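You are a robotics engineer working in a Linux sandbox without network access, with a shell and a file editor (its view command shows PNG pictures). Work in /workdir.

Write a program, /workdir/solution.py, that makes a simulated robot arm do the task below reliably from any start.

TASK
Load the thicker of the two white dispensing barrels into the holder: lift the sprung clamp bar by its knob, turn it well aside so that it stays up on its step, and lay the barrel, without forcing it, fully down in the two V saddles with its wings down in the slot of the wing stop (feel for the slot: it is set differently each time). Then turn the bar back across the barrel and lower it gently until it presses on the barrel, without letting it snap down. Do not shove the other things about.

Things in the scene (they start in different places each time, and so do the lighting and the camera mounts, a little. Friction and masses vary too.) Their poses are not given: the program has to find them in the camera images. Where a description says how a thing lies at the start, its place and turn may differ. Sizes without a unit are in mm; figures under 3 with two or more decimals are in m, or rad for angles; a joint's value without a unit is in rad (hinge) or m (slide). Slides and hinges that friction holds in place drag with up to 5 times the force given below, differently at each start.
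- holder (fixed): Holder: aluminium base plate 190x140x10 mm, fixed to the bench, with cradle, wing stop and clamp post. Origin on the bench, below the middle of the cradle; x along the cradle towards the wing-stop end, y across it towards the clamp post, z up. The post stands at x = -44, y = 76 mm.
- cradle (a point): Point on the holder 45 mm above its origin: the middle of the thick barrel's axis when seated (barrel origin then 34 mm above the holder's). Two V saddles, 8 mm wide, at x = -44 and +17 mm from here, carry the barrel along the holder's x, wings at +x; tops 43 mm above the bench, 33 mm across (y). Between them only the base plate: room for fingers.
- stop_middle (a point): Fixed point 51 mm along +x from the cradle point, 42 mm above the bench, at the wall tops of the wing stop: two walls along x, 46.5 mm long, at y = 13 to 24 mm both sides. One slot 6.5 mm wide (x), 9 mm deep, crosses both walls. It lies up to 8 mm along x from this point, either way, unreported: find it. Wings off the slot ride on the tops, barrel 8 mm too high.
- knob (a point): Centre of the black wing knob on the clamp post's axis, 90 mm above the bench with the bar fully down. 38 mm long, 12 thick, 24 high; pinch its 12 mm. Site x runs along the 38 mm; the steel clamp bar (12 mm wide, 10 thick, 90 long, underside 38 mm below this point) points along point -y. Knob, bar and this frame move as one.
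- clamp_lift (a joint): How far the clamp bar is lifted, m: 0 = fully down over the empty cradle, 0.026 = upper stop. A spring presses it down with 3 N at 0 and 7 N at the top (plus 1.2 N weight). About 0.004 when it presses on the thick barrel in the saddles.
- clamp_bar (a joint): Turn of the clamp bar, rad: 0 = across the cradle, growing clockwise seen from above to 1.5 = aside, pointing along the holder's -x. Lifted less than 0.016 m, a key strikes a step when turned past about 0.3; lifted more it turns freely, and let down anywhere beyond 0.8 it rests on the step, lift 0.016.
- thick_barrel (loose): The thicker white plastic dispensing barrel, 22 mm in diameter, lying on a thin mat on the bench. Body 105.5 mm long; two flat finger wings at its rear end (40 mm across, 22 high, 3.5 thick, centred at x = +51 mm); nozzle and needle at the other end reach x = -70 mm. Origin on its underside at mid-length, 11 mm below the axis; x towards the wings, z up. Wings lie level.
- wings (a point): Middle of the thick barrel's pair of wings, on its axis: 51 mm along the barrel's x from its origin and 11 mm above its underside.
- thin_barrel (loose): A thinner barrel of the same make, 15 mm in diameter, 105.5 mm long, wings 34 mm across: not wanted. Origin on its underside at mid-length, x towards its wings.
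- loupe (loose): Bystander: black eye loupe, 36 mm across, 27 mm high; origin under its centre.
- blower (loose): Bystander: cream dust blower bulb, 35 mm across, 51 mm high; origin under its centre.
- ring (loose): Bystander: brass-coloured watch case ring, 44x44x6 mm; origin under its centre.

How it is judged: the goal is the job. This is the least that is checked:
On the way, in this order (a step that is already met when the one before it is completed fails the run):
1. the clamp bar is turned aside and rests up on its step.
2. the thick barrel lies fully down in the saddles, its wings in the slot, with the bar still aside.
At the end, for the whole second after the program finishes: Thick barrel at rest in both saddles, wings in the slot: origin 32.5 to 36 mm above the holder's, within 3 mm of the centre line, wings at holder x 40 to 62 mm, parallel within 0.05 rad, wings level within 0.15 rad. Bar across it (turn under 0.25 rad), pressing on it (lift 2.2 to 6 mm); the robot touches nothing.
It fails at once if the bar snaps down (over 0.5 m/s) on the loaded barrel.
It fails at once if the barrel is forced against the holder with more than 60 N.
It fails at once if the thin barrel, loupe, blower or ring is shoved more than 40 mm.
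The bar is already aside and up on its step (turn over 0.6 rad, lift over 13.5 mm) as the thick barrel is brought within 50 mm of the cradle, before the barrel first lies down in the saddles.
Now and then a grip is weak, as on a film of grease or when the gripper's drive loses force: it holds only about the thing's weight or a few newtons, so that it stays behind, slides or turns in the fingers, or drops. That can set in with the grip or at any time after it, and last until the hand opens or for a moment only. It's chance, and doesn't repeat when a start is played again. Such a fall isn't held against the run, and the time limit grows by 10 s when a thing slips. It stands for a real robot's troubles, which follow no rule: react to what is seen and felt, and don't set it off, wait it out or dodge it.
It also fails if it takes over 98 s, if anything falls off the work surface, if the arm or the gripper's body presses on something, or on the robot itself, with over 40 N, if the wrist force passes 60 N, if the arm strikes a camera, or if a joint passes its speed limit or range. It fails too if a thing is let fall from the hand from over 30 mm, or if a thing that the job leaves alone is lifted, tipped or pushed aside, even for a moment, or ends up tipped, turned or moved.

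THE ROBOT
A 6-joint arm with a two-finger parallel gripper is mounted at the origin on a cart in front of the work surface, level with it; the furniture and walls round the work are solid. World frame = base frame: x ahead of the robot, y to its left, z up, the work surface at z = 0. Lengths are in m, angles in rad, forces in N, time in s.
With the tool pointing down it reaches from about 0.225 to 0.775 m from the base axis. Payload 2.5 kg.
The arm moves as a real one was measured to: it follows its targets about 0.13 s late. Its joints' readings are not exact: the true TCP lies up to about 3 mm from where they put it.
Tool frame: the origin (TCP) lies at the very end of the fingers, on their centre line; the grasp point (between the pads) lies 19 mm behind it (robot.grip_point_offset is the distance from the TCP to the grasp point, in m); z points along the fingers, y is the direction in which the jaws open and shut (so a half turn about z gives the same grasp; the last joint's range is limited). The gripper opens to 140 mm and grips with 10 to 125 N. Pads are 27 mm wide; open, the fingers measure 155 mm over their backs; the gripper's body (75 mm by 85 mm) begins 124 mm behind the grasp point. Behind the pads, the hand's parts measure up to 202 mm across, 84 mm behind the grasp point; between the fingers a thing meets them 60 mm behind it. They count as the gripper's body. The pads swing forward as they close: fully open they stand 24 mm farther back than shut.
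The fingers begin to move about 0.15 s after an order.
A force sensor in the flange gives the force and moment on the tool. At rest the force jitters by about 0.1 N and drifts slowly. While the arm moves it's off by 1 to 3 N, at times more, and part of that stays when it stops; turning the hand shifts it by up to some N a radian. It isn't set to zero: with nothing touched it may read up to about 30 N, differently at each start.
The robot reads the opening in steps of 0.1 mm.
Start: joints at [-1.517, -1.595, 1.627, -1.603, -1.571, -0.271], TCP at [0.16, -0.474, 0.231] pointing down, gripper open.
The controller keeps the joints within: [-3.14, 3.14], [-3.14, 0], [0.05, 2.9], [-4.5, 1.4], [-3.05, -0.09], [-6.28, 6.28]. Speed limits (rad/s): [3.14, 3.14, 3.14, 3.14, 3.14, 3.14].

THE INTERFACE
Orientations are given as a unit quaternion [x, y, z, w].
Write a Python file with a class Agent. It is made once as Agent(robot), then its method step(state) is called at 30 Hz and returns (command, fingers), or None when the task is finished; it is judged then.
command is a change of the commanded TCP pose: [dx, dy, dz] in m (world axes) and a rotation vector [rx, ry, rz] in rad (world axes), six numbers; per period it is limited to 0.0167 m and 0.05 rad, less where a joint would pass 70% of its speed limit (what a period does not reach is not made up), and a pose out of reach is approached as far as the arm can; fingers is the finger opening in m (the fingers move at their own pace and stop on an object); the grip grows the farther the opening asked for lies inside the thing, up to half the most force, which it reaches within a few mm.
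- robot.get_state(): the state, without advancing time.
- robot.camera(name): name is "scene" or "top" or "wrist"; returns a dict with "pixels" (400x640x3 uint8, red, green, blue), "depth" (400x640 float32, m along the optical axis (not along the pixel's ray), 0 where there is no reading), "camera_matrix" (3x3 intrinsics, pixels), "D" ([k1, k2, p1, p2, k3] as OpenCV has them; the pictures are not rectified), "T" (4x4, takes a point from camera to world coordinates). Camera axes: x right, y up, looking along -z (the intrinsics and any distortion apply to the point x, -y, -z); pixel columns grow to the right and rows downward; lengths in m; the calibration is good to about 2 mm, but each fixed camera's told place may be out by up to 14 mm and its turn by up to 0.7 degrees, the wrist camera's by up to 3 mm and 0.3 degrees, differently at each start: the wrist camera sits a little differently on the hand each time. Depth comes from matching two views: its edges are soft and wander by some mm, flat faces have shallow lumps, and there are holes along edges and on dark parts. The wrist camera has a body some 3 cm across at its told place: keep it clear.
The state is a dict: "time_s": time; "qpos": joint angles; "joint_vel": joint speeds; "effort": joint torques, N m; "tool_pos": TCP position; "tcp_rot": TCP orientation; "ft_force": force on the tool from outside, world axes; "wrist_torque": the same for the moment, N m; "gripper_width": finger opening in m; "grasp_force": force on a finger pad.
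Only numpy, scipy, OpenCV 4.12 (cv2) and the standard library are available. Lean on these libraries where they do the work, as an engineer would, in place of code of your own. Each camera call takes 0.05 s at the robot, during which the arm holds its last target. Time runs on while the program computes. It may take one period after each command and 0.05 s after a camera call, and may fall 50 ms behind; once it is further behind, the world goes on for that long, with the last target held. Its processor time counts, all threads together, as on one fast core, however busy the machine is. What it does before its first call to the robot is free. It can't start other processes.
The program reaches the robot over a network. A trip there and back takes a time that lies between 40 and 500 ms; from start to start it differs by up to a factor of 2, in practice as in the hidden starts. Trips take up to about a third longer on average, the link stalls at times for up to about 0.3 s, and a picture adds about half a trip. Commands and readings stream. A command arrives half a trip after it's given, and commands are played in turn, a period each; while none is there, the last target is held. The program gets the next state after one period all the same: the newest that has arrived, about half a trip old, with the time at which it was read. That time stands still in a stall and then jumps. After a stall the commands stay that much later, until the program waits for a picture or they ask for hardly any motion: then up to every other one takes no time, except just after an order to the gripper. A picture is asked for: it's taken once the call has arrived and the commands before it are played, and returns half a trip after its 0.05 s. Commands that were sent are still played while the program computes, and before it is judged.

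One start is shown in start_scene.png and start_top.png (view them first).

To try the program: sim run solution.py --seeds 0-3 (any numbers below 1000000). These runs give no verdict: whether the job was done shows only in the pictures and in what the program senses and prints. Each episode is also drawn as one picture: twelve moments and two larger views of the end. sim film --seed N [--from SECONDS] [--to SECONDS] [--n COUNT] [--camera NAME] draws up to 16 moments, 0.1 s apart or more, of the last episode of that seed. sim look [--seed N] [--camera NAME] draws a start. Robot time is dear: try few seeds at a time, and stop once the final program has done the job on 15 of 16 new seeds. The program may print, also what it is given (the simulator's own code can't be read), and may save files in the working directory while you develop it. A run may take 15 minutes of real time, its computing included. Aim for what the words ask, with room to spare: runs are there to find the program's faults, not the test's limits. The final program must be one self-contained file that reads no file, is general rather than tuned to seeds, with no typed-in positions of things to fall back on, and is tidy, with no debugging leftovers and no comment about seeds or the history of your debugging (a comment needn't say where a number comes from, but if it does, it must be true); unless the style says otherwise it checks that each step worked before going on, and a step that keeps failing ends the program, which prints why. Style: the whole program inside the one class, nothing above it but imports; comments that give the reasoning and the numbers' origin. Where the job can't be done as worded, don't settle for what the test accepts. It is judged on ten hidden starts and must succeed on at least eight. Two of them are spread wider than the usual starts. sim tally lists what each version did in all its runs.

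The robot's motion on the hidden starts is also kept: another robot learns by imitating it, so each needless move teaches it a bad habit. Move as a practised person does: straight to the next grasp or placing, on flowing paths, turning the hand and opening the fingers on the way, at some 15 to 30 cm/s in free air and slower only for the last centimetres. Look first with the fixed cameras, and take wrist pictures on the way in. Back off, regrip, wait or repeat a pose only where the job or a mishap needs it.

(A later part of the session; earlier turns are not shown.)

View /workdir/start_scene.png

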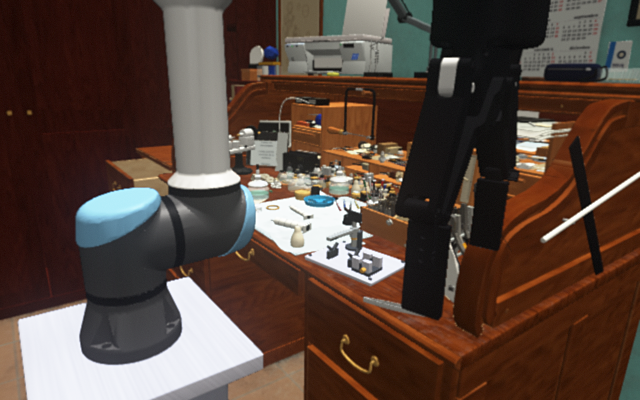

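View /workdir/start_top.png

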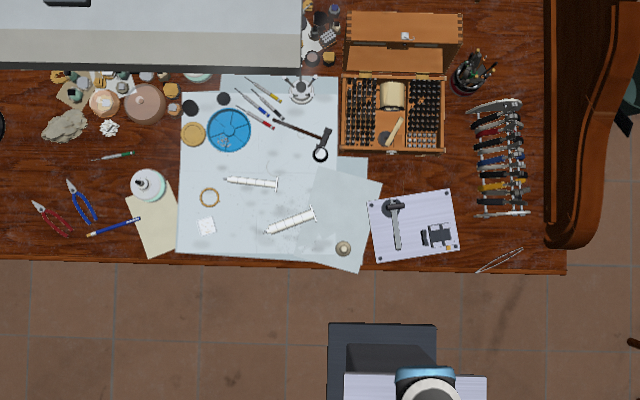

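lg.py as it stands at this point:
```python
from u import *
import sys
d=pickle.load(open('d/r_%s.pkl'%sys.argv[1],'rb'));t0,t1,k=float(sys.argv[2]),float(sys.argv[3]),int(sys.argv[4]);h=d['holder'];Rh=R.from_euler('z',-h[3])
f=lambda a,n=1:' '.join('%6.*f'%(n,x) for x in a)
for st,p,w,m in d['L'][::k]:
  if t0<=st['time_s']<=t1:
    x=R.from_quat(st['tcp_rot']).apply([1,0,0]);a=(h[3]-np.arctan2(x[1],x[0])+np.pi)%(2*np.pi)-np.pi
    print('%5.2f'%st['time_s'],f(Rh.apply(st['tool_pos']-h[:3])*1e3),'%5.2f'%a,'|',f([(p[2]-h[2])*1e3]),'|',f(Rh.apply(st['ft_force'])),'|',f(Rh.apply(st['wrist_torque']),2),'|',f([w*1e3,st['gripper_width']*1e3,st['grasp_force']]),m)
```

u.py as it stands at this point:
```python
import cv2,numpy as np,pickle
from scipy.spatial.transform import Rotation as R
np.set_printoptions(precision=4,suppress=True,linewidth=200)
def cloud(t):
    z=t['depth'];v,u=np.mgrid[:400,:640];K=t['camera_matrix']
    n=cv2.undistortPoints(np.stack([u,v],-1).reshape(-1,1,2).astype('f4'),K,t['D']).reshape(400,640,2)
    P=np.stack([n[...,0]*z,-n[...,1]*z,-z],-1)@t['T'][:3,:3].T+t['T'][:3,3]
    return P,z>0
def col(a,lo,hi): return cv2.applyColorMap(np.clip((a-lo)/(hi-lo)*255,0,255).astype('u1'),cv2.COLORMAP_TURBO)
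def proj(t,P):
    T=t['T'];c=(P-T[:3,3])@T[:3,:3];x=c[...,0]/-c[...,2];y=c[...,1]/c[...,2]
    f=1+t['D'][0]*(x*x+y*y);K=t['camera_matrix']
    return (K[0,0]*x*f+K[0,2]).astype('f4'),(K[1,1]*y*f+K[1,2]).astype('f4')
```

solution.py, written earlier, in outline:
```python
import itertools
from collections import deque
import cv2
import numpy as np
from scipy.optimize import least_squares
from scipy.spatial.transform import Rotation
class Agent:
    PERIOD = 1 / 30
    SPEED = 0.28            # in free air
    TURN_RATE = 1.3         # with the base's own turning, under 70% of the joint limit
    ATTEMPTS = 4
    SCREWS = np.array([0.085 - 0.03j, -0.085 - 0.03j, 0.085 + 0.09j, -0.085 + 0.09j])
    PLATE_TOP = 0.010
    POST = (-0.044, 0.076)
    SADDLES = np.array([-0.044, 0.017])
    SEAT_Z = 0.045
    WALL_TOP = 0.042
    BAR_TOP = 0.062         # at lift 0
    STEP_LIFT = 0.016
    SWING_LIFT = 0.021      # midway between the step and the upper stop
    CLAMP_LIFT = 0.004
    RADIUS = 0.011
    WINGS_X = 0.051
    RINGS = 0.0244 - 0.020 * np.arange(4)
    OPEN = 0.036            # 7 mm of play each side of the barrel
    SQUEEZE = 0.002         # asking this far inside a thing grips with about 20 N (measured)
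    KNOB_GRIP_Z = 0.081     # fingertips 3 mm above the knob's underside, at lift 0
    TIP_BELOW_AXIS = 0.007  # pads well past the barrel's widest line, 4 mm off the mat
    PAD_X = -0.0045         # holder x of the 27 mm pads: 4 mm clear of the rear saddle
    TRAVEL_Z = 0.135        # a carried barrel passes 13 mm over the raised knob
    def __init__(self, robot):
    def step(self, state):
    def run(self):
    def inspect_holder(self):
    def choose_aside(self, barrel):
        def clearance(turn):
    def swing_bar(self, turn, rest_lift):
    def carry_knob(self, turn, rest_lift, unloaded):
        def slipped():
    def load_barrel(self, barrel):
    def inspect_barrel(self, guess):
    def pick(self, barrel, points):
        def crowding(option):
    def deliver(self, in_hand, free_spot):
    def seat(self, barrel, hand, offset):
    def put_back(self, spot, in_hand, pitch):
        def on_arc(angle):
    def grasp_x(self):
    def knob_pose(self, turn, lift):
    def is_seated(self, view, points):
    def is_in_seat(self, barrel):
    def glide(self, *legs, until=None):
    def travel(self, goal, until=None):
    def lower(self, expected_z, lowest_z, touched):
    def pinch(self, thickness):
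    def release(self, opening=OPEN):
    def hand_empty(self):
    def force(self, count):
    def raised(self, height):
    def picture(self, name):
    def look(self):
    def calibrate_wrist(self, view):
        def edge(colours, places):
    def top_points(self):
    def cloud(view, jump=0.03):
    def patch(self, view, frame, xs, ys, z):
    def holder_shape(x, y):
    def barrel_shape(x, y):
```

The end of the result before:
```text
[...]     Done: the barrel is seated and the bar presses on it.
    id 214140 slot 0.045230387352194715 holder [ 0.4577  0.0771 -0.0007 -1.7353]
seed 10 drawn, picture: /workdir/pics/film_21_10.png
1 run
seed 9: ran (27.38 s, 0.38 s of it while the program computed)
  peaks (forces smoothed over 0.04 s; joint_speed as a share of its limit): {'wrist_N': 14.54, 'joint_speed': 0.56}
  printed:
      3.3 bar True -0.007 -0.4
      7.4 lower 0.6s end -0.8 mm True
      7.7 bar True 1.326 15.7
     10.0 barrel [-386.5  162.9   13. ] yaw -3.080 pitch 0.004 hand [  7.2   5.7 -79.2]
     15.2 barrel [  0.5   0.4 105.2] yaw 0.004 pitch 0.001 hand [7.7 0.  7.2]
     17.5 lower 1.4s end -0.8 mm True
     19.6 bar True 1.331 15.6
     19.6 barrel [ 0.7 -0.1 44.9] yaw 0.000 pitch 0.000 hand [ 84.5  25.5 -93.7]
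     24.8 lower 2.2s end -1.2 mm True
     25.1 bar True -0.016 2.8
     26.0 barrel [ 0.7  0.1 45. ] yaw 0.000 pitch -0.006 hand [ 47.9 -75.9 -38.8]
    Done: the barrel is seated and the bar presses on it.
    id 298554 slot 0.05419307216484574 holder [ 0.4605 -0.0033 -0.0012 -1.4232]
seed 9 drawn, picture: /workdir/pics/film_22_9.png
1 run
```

```bash
cd /workdir; python3 lg.py 298554 0 28 5; python3 - <<'E'
from u import *
from solution import Agent
A=Agent.__new__(Agent)
d=pickle.load(open('d/r_214140.pkl','rb'));v=d['P'][4]['v'];h=d['P'][4]['holder']
b=A.at(h,-.1675+.04523-.051,.0549,.013,-1.26);P=A.cloud(v);P=P[P[:,2]<d['P'][4]['pose'][2]-.01]
x,y,z=A.to_frame(b,P).T;k=(abs(y)>.0145)&(z>-.008)&(z<.055)&(abs(x)<.03)&(abs(y)<.03)
print(k.sum());print(np.c_[x,y,z][k][::3]*1e3)
cv2.imwrite('m.png',cv2.resize(v['pixels'][:,:,::-1],None,fx=2,fy=2))
E
```

View /workdir/m.png

```text
 0.00  421.2 -366.9  232.4 -0.18 |  232.4 |    1.5   -3.2   -4.1 |  -0.01  -0.05   0.03 |   50.0  140.1    0.0 inspect_holder/glide
 0.72  421.2 -366.8  232.4 -0.18 |  230.9 |    1.7   -3.6   -4.1 |  -0.04  -0.06   0.04 |   50.0  140.1    0.0 inspect_holder/glide
 0.89  417.7 -363.6  231.7 -0.18 |  225.5 |    2.2   -4.3   -4.0 |  -0.14  -0.20   0.04 |   50.0  115.6    0.0 inspect_holder/glide
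 1.06  399.4 -345.7  228.1 -0.17 |  219.1 |    2.9   -4.6   -4.3 |  -0.10  -0.15   0.04 |   50.0   73.9    0.0 inspect_holder/glide
 1.23  368.7 -315.8  222.4 -0.16 |  212.8 |    1.1   -3.5   -4.7 |  -0.03  -0.06   0.04 |   50.0   50.0    0.0 inspect_holder/glide
 1.39  336.0 -284.3  216.1 -0.14 |  206.5 |    1.7   -3.7   -4.5 |  -0.02  -0.06   0.04 |   50.0   50.0    0.0 inspect_holder/glide
 1.56  303.2 -252.7  209.7 -0.13 |  200.1 |    3.0   -3.1   -5.0 |  -0.01  -0.05   0.03 |   50.0   50.0    0.0 inspect_holder/glide
 1.73  270.3 -221.0  203.4 -0.12 |  193.8 |    2.4   -4.5   -4.6 |  -0.02  -0.05   0.04 |   50.0   50.0    0.0 inspect_holder/glide
 1.89  237.5 -189.4  197.0 -0.10 |  187.5 |    1.8   -2.8   -3.3 |  -0.01  -0.06   0.04 |   50.0   50.0    0.0 inspect_holder/glide
 2.05  206.3 -159.4  191.0 -0.09 |  181.1 |    2.1   -3.4   -4.3 |  -0.03  -0.05   0.04 |   50.0   50.0    0.0 inspect_holder/glide
 2.23  171.8 -126.3  184.4 -0.07 |  174.8 |    1.7   -2.9   -3.5 |  -0.02  -0.05   0.04 |   50.0   50.0    0.0 inspect_holder/glide
 2.39  139.0  -94.7  178.1 -0.06 |  168.5 |    1.8   -2.5   -3.0 |  -0.03  -0.05   0.03 |   50.0   50.0    0.0 inspect_holder/glide
 2.56  106.1  -63.1  171.8 -0.05 |  162.1 |    2.5   -3.7   -4.3 |  -0.03  -0.05   0.03 |   50.0   50.0    0.0 inspect_holder/glide
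 2.73   73.2  -31.5  165.5 -0.03 |  155.8 |    1.6   -3.2   -4.0 |  -0.02  -0.05   0.03 |   50.0   50.0    0.0 inspect_holder/glide
 2.89   40.4    0.1  159.2 -0.02 |  149.5 |    0.8   -3.1   -3.3 |  -0.02  -0.04   0.04 |   50.0   50.0    0.0 inspect_holder/glide
 3.06    7.5   31.7  152.9 -0.01 |  143.6 |    2.7   -3.9   -4.5 |  -0.02  -0.04   0.03 |   50.0   50.0    0.0 inspect_holder/glide
 3.23  -24.8   62.6  146.7  0.01 |  141.3 |    1.7   -3.1   -4.6 |   0.05   0.01   0.04 |   50.0   50.0    0.0 inspect_holder/glide
 3.57  -51.9   88.0  141.3  0.02 |  140.7 |    2.1   -3.1   -4.7 |  -0.02  -0.02   0.01 |   36.0   50.0    0.0 swing_bar/glide
 3.73  -52.1   88.3  141.0  0.02 |  132.7 |    2.5   -3.2   -4.3 |  -0.02  -0.06   0.02 |   36.0   47.7    0.0 swing_bar/glide
 3.90  -50.5   86.1  136.0  0.01 |  119.6 |    2.2   -3.2   -4.0 |   0.01  -0.03   0.02 |   36.0   36.0    0.0 swing_bar/glide
 4.07  -46.6   80.5  124.3 -0.00 |  109.5 |    1.5   -3.3   -4.8 |  -0.04  -0.07   0.02 |   36.0   36.0    0.0 swing_bar/glide
 4.23  -44.2   77.1  114.0 -0.01 |   96.9 |    2.1   -3.5   -3.8 |  -0.04  -0.06   0.02 |   36.0   36.0    0.0 swing_bar/glide
 4.40  -43.7   76.5  101.9 -0.01 |   84.6 |    1.4   -4.1   -4.2 |  -0.04  -0.06   0.04 |   36.0   36.0    0.0 swing_bar/glide
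 4.57  -43.7   76.4   89.5 -0.01 |   80.7 |    2.0   -3.6   -3.8 |  -0.03  -0.05   0.02 |   10.0   36.0    0.0 swing_bar/pinch
 4.72  -43.8   76.3   81.9 -0.01 |   80.7 |    2.7   -3.2   -4.5 |  -0.03  -0.03   0.01 |   10.0   36.0    0.0 swing_bar/pinch
 4.90  -43.7   76.3   80.8 -0.01 |   80.7 |    2.1   -4.6   -2.8 |  -0.24  -0.05  -0.06 |   10.0   12.1    3.5 swing_bar/pinch
 5.07  -43.7   76.4   80.8 -0.01 |   84.8 |    2.0   -4.4   -1.7 |  -0.38   0.02  -0.10 |   10.0   11.0   24.4 swing_bar/carry_knob/glide
 5.23  -43.8   76.1   82.4 -0.01 |   93.0 |    2.2   -2.2   -9.4 |   0.42  -0.13  -0.10 |   10.0   11.0   23.9 swing_bar/carry_knob/glide
 5.40  -43.8   76.1   89.4 -0.01 |  100.8 |    2.5   -1.9  -10.7 |   0.39  -0.13  -0.11 |   10.0   11.0   23.8 swing_bar/carry_knob/glide
 5.57  -43.8   76.1   97.3 -0.01 |  102.0 |    2.3   -2.5  -11.1 |   0.40  -0.14  -0.09 |   10.0   11.0   23.8 swing_bar/carry_knob/glide
 5.73  -43.8   76.1  101.1  0.02 |  102.0 |    3.3   -2.1  -12.0 |   0.42  -0.18   0.10 |   10.0   11.0   23.7 swing_bar/carry_knob/glide
 5.90  -43.8   76.1  101.5  0.15 |  102.0 |    2.5   -2.2  -12.7 |   0.51  -0.18   0.10 |   10.0   11.0   23.7 swing_bar/carry_knob/glide
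 6.07  -43.8   76.1  101.5  0.35 |  102.0 |    3.4   -2.5  -12.4 |   0.43  -0.13   0.08 |   10.0   11.0   23.7 swing_bar/carry_knob/glide
 6.23  -43.9   76.0  101.5  0.56 |  102.0 |    3.3   -3.3  -11.6 |   0.32  -0.01   0.04 |   10.0   11.0   23.8 swing_bar/carry_knob/glide
 6.40  -43.9   76.0  101.5  0.78 |  102.0 |    2.7   -4.7  -12.1 |   0.26   0.06   0.04 |   10.0   11.0   23.8 swing_bar/carry_knob/glide
 6.57  -43.9   76.0  101.5  0.99 |  102.0 |    1.5   -5.0  -12.0 |   0.19   0.13   0.01 |   10.0   11.0   23.8 swing_bar/carry_knob/glide
 6.73  -44.0   76.0  101.5  1.19 |  102.0 |    2.5   -6.0  -12.0 |   0.20   0.22  -0.02 |   10.0   11.0   23.8 swing_bar/carry_knob/glide
 6.90  -44.0   76.0  101.5  1.32 |  100.5 |    2.2   -5.6  -11.7 |   0.18   0.29  -0.04 |   10.0   11.0   23.8 swing_bar/carry_knob/lower/lower
 7.07  -44.0   76.0  100.7  1.35 |   98.1 |    2.0   -6.2  -11.5 |   0.14   0.29  -0.05 |   10.0   11.0   23.8 swing_bar/carry_knob/lower/lower
 7.23  -44.0   76.0   98.5  1.35 |   96.4 |    2.3   -6.1  -11.5 |   0.14   0.30  -0.03 |   10.0   11.0   23.8 swing_bar/carry_knob/lower/lower
 7.40  -44.0   76.2   96.9  1.35 |   96.2 |    0.4  -10.1    2.1 |  -1.32   0.93  -0.08 |   36.0   11.0   25.2 swing_bar/release
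 7.57  -44.0   76.3   96.8  1.35 |   96.2 |   -0.4  -12.4    8.2 |  -2.24   1.18  -0.09 |   36.0   11.0   25.8 swing_bar/release
 7.73  -43.7   76.4   96.3  1.35 |   96.3 |    3.0   -5.9   -4.3 |  -0.03   0.05  -0.12 |   36.0   34.5    0.0 load_barrel/inspect_barrel/travel/glide
 8.06  -43.7   76.4   96.2  1.35 |  104.1 |    2.7   -6.2   -4.4 |  -0.03   0.06  -0.11 |   36.0   36.0    0.0 load_barrel/inspect_barrel/travel/glide
 8.22  -44.0   76.2  100.0  1.35 |  127.1 |    3.0   -6.0   -5.7 |  -0.04   0.01  -0.09 |   36.0   36.0    0.0 load_barrel/inspect_barrel/travel/glide
 8.39  -52.0   78.8  118.2  1.39 |  135.0 |    4.2   -7.1   -5.2 |  -0.06  -0.12  -0.11 |   36.0   36.0    0.0 load_barrel/inspect_barrel/travel/glide
 8.56  -82.1   87.7  132.6  1.55 |  135.0 |    3.3   -7.1   -3.3 |  -0.03   0.02  -0.12 |   36.0   36.0    0.0 load_barrel/inspect_barrel/travel/glide
 8.72 -122.5   98.8  134.9  1.76 |  135.0 |    2.2   -7.5   -4.0 |   0.00   0.08  -0.14 |   36.0   36.0    0.0 load_barrel/inspect_barrel/travel/glide
 8.89 -164.0  110.3  135.1  1.98 |  135.0 |    1.6   -5.4   -4.2 |   0.02   0.08  -0.13 |   36.0   36.0    0.0 load_barrel/inspect_barrel/travel/glide
 9.06 -205.6  121.9  135.2  2.19 |  135.0 |    1.8   -8.4   -5.5 |   0.05   0.09  -0.17 |   36.0   36.0    0.0 load_barrel/inspect_barrel/travel/glide
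 9.22 -247.1  133.6  135.2  2.41 |  135.0 |    1.1   -7.2   -4.2 |   0.07   0.10  -0.15 |   36.0   36.0    0.0 load_barrel/inspect_barrel/travel/glide
 9.39 -288.7  145.2  135.2  2.62 |  134.3 |    0.5   -7.7   -4.7 |   0.08   0.08  -0.13 |   36.0   36.0    0.0 load_barrel/inspect_barrel/travel/glide
 9.56 -330.2  156.8  135.0  2.84 |  123.0 |    0.8   -7.7   -4.7 |   0.11   0.09  -0.14 |   36.0   36.0    0.0 load_barrel/inspect_barrel/travel/glide
 9.72 -363.8  166.0  128.4  3.01 |  101.8 |   -1.7   -7.4   -3.5 |   0.14   0.26  -0.13 |   36.0   36.0    0.0 load_barrel/inspect_barrel/travel/glide
 9.89 -375.2  168.9  110.0  3.07 |   90.4 |   -0.5   -6.9   -4.0 |   0.12   0.12  -0.12 |   36.0   36.0    0.0 load_barrel/inspect_barrel/travel/glide
10.31 -376.4  169.2   89.8  3.08 |   89.5 |   -0.4   -7.5   -4.2 |   0.11   0.06  -0.13 |   36.0   36.0    0.0 load_barrel/pick/glide
10.47 -376.4  169.2   89.6  3.08 |   80.6 |   -0.6   -7.5   -4.2 |   0.11   0.06  -0.11 |   36.0   36.0    0.0 load_barrel/pick/glide
10.64 -376.3  168.7   85.0  3.08 |   59.9 |   -0.3   -7.1   -4.2 |   0.12   0.07  -0.12 |   36.0   36.0    0.0 load_barrel/pick/glide
10.81 -375.9  166.1   68.0  3.08 |   42.0 |   -1.0   -7.3   -4.6 |   0.11   0.05  -0.12 |   36.0   36.0    0.0 load_barrel/pick/glide
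10.97 -375.6  163.9   49.1  3.08 |   28.5 |   -0.4   -7.6   -3.7 |   0.08   0.08  -0.13 |   36.0   36.0    0.0 load_barrel/pick/glide
11.14 -375.5  163.5   34.0  3.08 |   15.3 |   -0.7   -8.2   -3.9 |   0.11   0.05  -0.11 |   36.0   36.0    0.0 load_barrel/pick/glide
11.31 -375.5  163.4   20.6  3.08 |    6.2 |   -0.3   -7.6   -4.2 |   0.11   0.07  -0.12 |   36.0   36.0    0.0 load_barrel/pick/glide
11.47 -375.4  163.3    9.1  3.08 |    6.0 |    0.2   -7.8   -4.6 |   0.11   0.05  -0.11 |   20.0   36.0    0.0 load_barrel/pick/pinch
11.64 -375.4  163.3    6.2  3.08 |    6.0 |   -0.3   -7.6   -4.5 |   0.09   0.07  -0.10 |   20.0   28.1    0.0 load_barrel/pick/pinch
11.81 -375.5  163.5    6.2  3.08 |    8.7 |    0.1   -8.3   -2.4 |  -0.13  -0.03  -0.12 |   20.0   20.7   18.3 load_barrel/deliver/travel/glide
11.97 -375.4  163.3    7.1  3.08 |   31.5 |   -0.1   -7.7   -5.7 |   0.10   0.07  -0.11 |   20.0   20.7   18.2 load_barrel/deliver/travel/glide
12.14 -375.4  163.1   21.1  3.08 |   67.0 |   -1.3   -7.5   -6.4 |   0.10   0.05  -0.12 |   20.0   20.7   18.2 load_barrel/deliver/travel/glide
12.31 -375.5  163.5   52.7  3.08 |  102.7 |   -0.4   -7.9   -4.8 |   0.11   0.05  -0.14 |   20.0   20.7   18.2 load_barrel/deliver/travel/glide
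12.47 -375.2  163.5   88.3  3.08 |  129.9 |   -2.1   -7.8   -4.9 |   0.13   0.12  -0.11 |   20.0   20.7   18.2 load_barrel/deliver/travel/glide
12.64 -367.7  160.3  120.0  3.01 |  135.0 |   -1.8   -7.0   -4.3 |   0.16   0.18  -0.13 |   20.0   20.7   18.2 load_barrel/deliver/travel/glide
12.81 -346.7  151.1  133.4  2.84 |  135.0 |   -0.2   -8.3   -5.0 |   0.10   0.09  -0.15 |   20.0   20.7   18.1 load_barrel/deliver/travel/glide
12.97 -321.2  139.8  135.0  2.63 |  135.0 |    0.1   -7.7   -4.7 |   0.07   0.09  -0.15 |   20.0   20.7   18.1 load_barrel/deliver/travel/glide
13.14 -295.5  128.5  135.1  2.42 |  135.0 |    0.8   -9.0   -5.2 |   0.05   0.10  -0.14 |   20.0   20.7   18.1 load_barrel/deliver/travel/glide
13.31 -269.7  117.1  135.1  2.20 |  135.0 |    2.1   -7.6   -4.6 |   0.05   0.09  -0.14 |   20.0   20.7   18.1 load_barrel/deliver/travel/glide
13.47 -243.9  105.8  135.1  1.99 |  135.0 |    0.7   -8.2   -5.3 |   0.03   0.08  -0.15 |   20.0   20.7   18.1 load_barrel/deliver/travel/glide
13.64 -218.1   94.5  135.1  1.77 |  135.0 |    2.5   -6.6   -4.8 |   0.00   0.09  -0.13 |   20.0   20.7   18.1 load_barrel/deliver/travel/glide
13.81 -192.3   83.2  135.1  1.56 |  135.0 |    2.5   -6.3   -5.0 |  -0.00   0.06  -0.11 |   20.0   20.7   18.1 load_barrel/deliver/travel/glide
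13.97 -166.5   71.8  135.1  1.35 |  135.0 |    2.5   -5.1   -4.4 |  -0.02   0.06  -0.11 |   20.0   20.7   18.1 load_barrel/deliver/travel/glide
14.14 -140.7   60.5  135.1  1.13 |  135.0 |    2.2   -5.7   -4.2 |  -0.02   0.06  -0.06 |   20.0   20.7   18.1 load_barrel/deliver/travel/glide
14.31 -115.0   49.2  135.1  0.92 |  135.0 |    2.2   -5.5   -5.4 |  -0.06   0.05  -0.06 |   20.0   20.7   18.1 load_barrel/deliver/travel/glide
14.47  -89.2   37.9  135.1  0.71 |  135.0 |    2.9   -5.1   -5.5 |  -0.05   0.02  -0.04 |   20.0   20.7   18.1 load_barrel/deliver/travel/glide
14.64  -63.4   26.6  135.1  0.49 |  134.8 |    2.8   -3.7   -4.6 |  -0.03   0.01  -0.04 |   20.0   20.7   18.1 load_barrel/deliver/travel/glide
14.81  -37.6   15.3  134.9  0.28 |  125.7 |    3.0   -3.9   -4.2 |  -0.05  -0.03   0.00 |   20.0   20.7   18.1 load_barrel/deliver/travel/glide
14.97  -14.9    5.5  130.1  0.09 |  104.4 |    2.1   -3.3   -4.2 |  -0.07  -0.15   0.04 |   20.0   20.7   18.2 load_barrel/deliver/travel/glide
15.14   -5.4    1.1  112.6  0.01 |   95.3 |    2.3   -2.6   -4.3 |  -0.06  -0.12   0.03 |   20.0   20.7   18.1 load_barrel/deliver/travel/glide
15.47   -4.2    0.3   95.3 -0.00 |   92.8 |    2.2   -3.7   -5.1 |  -0.02  -0.06   0.02 |   20.0   20.7   18.1 load_barrel/deliver/seat/glide
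15.63   -4.1    0.5   94.2 -0.00 |   79.3 |    2.2   -3.6   -3.9 |  -0.02  -0.04   0.04 |   20.0   20.7   18.2 load_barrel/deliver/seat/glide
15.80   -4.3    0.4   84.6  0.00 |   65.0 |    2.1   -3.7   -4.3 |  -0.04  -0.04   0.02 |   20.0   20.7   18.2 load_barrel/deliver/seat/glide
15.97   -4.5    0.2   70.6  0.00 |   51.5 |    1.9   -3.9   -4.6 |  -0.02  -0.04   0.03 |   20.0   20.7   18.2 load_barrel/deliver/seat/glide
16.13   -4.7   -0.0   56.6  0.00 |   49.2 |    1.4   -3.5   -5.5 |  -0.02  -0.06   0.03 |   20.0   20.7   18.2 load_barrel/deliver/seat/lower/lower
16.30   -4.8   -0.2   49.9  0.00 |   47.8 |    1.5   -3.9   -5.3 |  -0.01  -0.06   0.03 |   20.0   20.7   18.2 load_barrel/deliver/seat/lower/lower
16.47   -4.8   -0.1   48.6  0.00 |   45.9 |    1.8   -3.6   -4.7 |  -0.02  -0.06   0.03 |   20.0   20.7   18.2 load_barrel/deliver/seat/lower/lower
16.63   -4.8   -0.1   46.5  0.00 |   43.9 |    2.2   -3.9   -5.2 |  -0.03  -0.05   0.03 |   20.0   20.7   18.2 load_barrel/deliver/seat/lower/lower
16.80   -4.8   -0.1   44.7  0.00 |   42.1 |    2.4   -3.9   -4.7 |  -0.03  -0.04   0.02 |   20.0   20.7   18.2 load_barrel/deliver/seat/lower/lower
16.97   -4.8   -0.1   42.8  0.00 |   40.2 |    2.3   -3.7   -5.0 |  -0.03  -0.05   0.01 |   20.0   20.7   18.2 load_barrel/deliver/seat/lower/lower
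17.13   -4.8   -0.1   40.9  0.00 |   38.3 |    2.6   -3.5   -4.7 |  -0.03  -0.04   0.04 |   20.0   20.7   18.2 load_barrel/deliver/seat/lower/lower
17.30   -4.8   -0.1   39.0  0.00 |   37.0 |    2.6   -3.6   -4.9 |  -0.02  -0.04   0.03 |   20.0   20.7   18.2 load_barrel/deliver/seat/lower/lower
17.47   -4.7    0.0   37.5  0.00 |   36.9 |    1.2   -5.0    2.7 |  -0.59   0.28   0.07 |   36.0   20.7   18.8 load_barrel/deliver/release
17.63   -4.7    0.1   37.4  0.00 |   36.9 |    0.3   -7.8    8.2 |  -1.48   0.62   0.07 |   36.0   20.7   19.2 load_barrel/deliver/release
17.80   -4.8   -0.1   37.0  0.00 |   37.2 |    1.9   -3.5   -3.8 |  -0.01  -0.02   0.02 |   36.0   35.9    0.0 load_barrel/travel/glide
17.96   -4.8   -0.1   37.0  0.00 |   50.5 |    2.0   -3.5   -3.8 |  -0.03  -0.04   0.02 |   36.0   36.0    0.0 load_barrel/travel/glide
18.13   -4.9   -0.3   44.0  0.00 |   84.1 |    2.2   -4.3   -6.0 |  -0.04  -0.06   0.03 |   36.0   36.0    0.0 load_barrel/travel/glide
18.30   -4.7   -0.0   70.4  0.00 |  119.2 |    1.2   -3.3   -4.7 |  -0.03  -0.07   0.02 |   36.0   36.0    0.0 load_barrel/travel/glide
18.47   -5.0    1.1  105.4  0.02 |  137.4 |    2.7   -4.1   -3.7 |  -0.08  -0.08   0.02 |   36.0   36.0    0.0 load_barrel/travel/glide
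18.63   -8.3    7.5  131.2  0.13 |  138.6 |    2.7   -4.8   -4.3 |  -0.07  -0.07   0.01 |   36.0   36.0    0.0 load_barrel/travel/glide
18.80  -14.2   18.5  138.0  0.33 |  138.6 |    3.2   -4.4   -4.1 |  -0.06  -0.02  -0.00 |   36.0   36.0    0.0 load_barrel/travel/glide
18.97  -20.6   30.6  138.6  0.54 |  138.6 |    2.0   -4.1   -3.6 |  -0.06  -0.01  -0.02 |   36.0   36.0    0.0 load_barrel/travel/glide
19.13  -27.0   42.8  138.6  0.75 |  138.6 |    3.0   -5.5   -4.4 |  -0.03   0.01  -0.05 |   36.0   36.0    0.0 load_barrel/travel/glide
19.30  -33.4   55.0  138.6  0.96 |  138.6 |    3.1   -5.1   -3.7 |  -0.05   0.03  -0.08 |   36.0   36.0    0.0 load_barrel/travel/glide
19.47  -39.6   66.9  138.6  1.17 |  138.6 |    2.8   -5.2   -4.0 |   0.01   0.06  -0.12 |   36.0   36.0    0.0 load_barrel/travel/glide
19.79  -44.2   75.7  138.5  1.32 |  138.0 |    2.8   -6.4   -4.5 |  -0.03   0.05  -0.10 |   36.0   36.0    0.0 swing_bar/glide
19.96  -44.3   75.9  138.3  1.33 |  133.5 |    3.0   -6.8   -4.5 |  -0.03   0.06  -0.10 |   36.0   36.0    0.0 swing_bar/glide
20.12  -44.1   76.0  135.4  1.33 |  122.9 |    2.6   -6.3   -4.5 |  -0.03   0.06  -0.10 |   36.0   36.0    0.0 swing_bar/glide
20.29  -44.0   76.1  127.4  1.33 |  110.4 |    2.9   -6.1   -3.9 |  -0.03   0.06  -0.12 |   36.0   36.0    0.0 swing_bar/glide
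20.46  -44.0   76.0  115.4  1.33 |   98.6 |    3.3   -6.0   -3.6 |  -0.01   0.05  -0.11 |   36.0   36.0    0.0 swing_bar/glide
20.62  -44.0   76.0  103.2  1.33 |   96.6 |    2.6   -5.3   -5.2 |  -0.02   0.07  -0.10 |   10.0   36.0    0.0 swing_bar/pinch
20.79  -44.0   75.9   97.3  1.33 |   96.6 |    2.9   -6.2   -4.6 |  -0.02   0.06  -0.12 |   10.0   36.0    0.0 swing_bar/pinch
20.86  -44.0   75.9   96.8  1.33 |   96.6 |    2.9   -6.1   -4.0 |  -0.02   0.07  -0.09 |   10.0   28.1    0.0 swing_bar/pinch
21.12  -44.1   76.0   96.8  1.33 |   99.9 |    2.0   -7.3   -0.7 |  -0.48   0.48  -0.14 |   10.0   11.0   24.4 swing_bar/carry_knob/glide
21.29  -44.1   76.0   96.9  1.33 |  102.0 |    2.4   -6.1   -5.9 |   0.00   0.35  -0.14 |   10.0   11.0   24.1 swing_bar/carry_knob/glide
21.46  -44.2   75.8   99.5  1.33 |  102.0 |    2.5   -4.7  -11.2 |   0.64   0.14  -0.16 |   10.0   11.0   23.8 swing_bar/carry_knob/glide
21.62  -44.1   75.8  101.3  1.29 |  102.0 |    2.2   -4.6  -12.4 |   0.66   0.08  -0.18 |   10.0   11.0   23.7 swing_bar/carry_knob/glide
21.79  -44.1   75.8  101.5  1.13 |  102.0 |    2.6   -3.5  -11.6 |   0.78   0.02  -0.17 |   10.0   11.0   23.7 swing_bar/carry_knob/glide
21.96  -44.1   75.8  101.5  0.92 |  102.0 |    3.3   -3.6  -11.5 |   0.80  -0.06  -0.16 |   10.0   11.0   23.7 swing_bar/carry_knob/glide
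22.12  -44.1   75.8  101.5  0.71 |  102.0 |    3.0   -2.1  -12.2 |   0.80  -0.14  -0.11 |   10.0   11.0   23.7 swing_bar/carry_knob/glide
22.29  -44.0   75.8  101.5  0.49 |  102.0 |    3.1   -2.9  -12.7 |   0.83  -0.20  -0.11 |   10.0   11.0   23.7 swing_bar/carry_knob/glide
22.46  -44.0   75.8  101.5  0.28 |  102.0 |    3.4   -1.3  -11.8 |   0.86  -0.28  -0.10 |   10.0   11.0   23.7 swing_bar/carry_knob/glide
22.62  -44.0   75.9  101.6  0.09 |  100.5 |    3.0   -1.7  -11.7 |   0.89  -0.33  -0.06 |   10.0   11.0   23.7 swing_bar/carry_knob/lower/lower
22.79  -44.0   75.9  101.5  0.01 |   98.7 |    2.8   -1.6  -11.4 |   0.86  -0.35  -0.04 |   10.0   11.0   23.8 swing_bar/carry_knob/lower/lower
22.96  -44.0   75.9  100.0  0.00 |   97.4 |    2.6   -1.6  -11.7 |   0.83  -0.34  -0.04 |   10.0   11.0   23.8 swing_bar/carry_knob/lower/lower
23.12  -44.0   75.9   98.4  0.00 |   95.6 |    2.9   -1.6  -11.1 |   0.84  -0.34  -0.04 |   10.0   11.0   23.8 swing_bar/carry_knob/lower/lower
23.29  -44.0   75.9   96.9  0.00 |   94.3 |    2.4   -1.3  -10.8 |   0.80  -0.33  -0.05 |   10.0   11.0   23.9 swing_bar/carry_knob/lower/lower
23.46  -44.0   75.9   95.3  0.00 |   92.6 |    2.0   -1.6  -10.4 |   0.78  -0.33  -0.04 |   10.0   11.0   23.9 swing_bar/carry_knob/lower/lower
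23.62  -44.0   75.9   93.9  0.00 |   91.2 |    2.8   -1.4  -10.4 |   0.75  -0.33  -0.04 |   10.0   11.0   23.9 swing_bar/carry_knob/lower/lower
23.79  -44.0   75.9   92.3  0.00 |   89.6 |    2.6   -1.7  -10.1 |   0.72  -0.31  -0.06 |   10.0   11.0   23.9 swing_bar/carry_knob/lower/lower
23.96  -44.0   75.9   90.9  0.00 |   88.2 |    2.7   -1.8   -9.7 |   0.72  -0.31  -0.04 |   10.0   11.0   24.0 swing_bar/carry_knob/lower/lower
24.12  -44.0   75.9   89.4  0.00 |   86.7 |    2.9   -1.9  -10.1 |   0.68  -0.31  -0.06 |   10.0   11.0   24.0 swing_bar/carry_knob/lower/lower
24.29  -44.0   75.9   87.9  0.00 |   85.2 |    2.6   -1.5   -9.4 |   0.66  -0.30  -0.06 |   10.0   11.0   24.0 swing_bar/carry_knob/lower/lower
24.46  -44.0   75.9   86.4  0.00 |   84.2 |    2.6   -1.4   -9.1 |   0.65  -0.29  -0.03 |   10.0   11.0   24.0 swing_bar/carry_knob/lower/lower
24.62  -44.0   76.0   85.0  0.00 |   84.2 |    2.5   -1.2   -7.4 |   0.81  -0.27  -0.06 |   10.0   11.0   24.3 swing_bar/carry_knob/lower/lower
24.79  -43.9   76.3   84.5  0.00 |   83.8 |    2.2   -1.4   -2.3 |   0.50  -0.20  -0.06 |   36.0   11.0   24.7 swing_bar/release
24.96  -43.9   76.4   84.3  0.00 |   83.8 |    2.0   -1.6    0.0 |   0.39  -0.15  -0.08 |   36.0   11.0   24.8 swing_bar/release
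25.12  -44.0   76.0   83.9  0.00 |   83.9 |    2.0   -3.9   -4.0 |  -0.03  -0.03   0.04 |   36.0   34.5    0.0 glide
25.46  -44.0   76.0   83.8  0.00 |   89.3 |    2.0   -3.9   -4.1 |  -0.02  -0.05   0.01 |   36.0   36.0    0.0 glide
25.62  -44.0   75.8   86.8  0.00 |  108.5 |    2.2   -3.7   -4.5 |  -0.02  -0.05   0.05 |   36.0   36.0    0.0 glide
25.79  -44.0   75.9   98.9  0.00 |  125.6 |    2.8   -4.0   -5.5 |  -0.03  -0.04   0.03 |   36.0   36.0    0.0 glide
25.96  -43.9   76.2  117.9  0.00 |  128.8 |    1.9   -3.7   -3.9 |  -0.02  -0.05   0.02 |   36.0   36.0    0.0 glide
31
[[ 24.5502  26.4338  -7.8939]
 [ 13.4162  20.3056  -7.6806]
 [  0.0736  15.2032  -7.6612]
 [ -7.9559 -25.591   -1.4482]
 [ -9.374  -28.7589  -5.7891]
 [ -9.7058  26.6841  -7.533 ]
 [-11.1083  26.5574  -5.3485]
 [-13.6947 -20.4045   2.2156]
 [-15.2061  25.8696   4.2145]
 [-28.2377  27.5138  -3.7056]
 [-29.4561 -19.862    3.799 ]]
```

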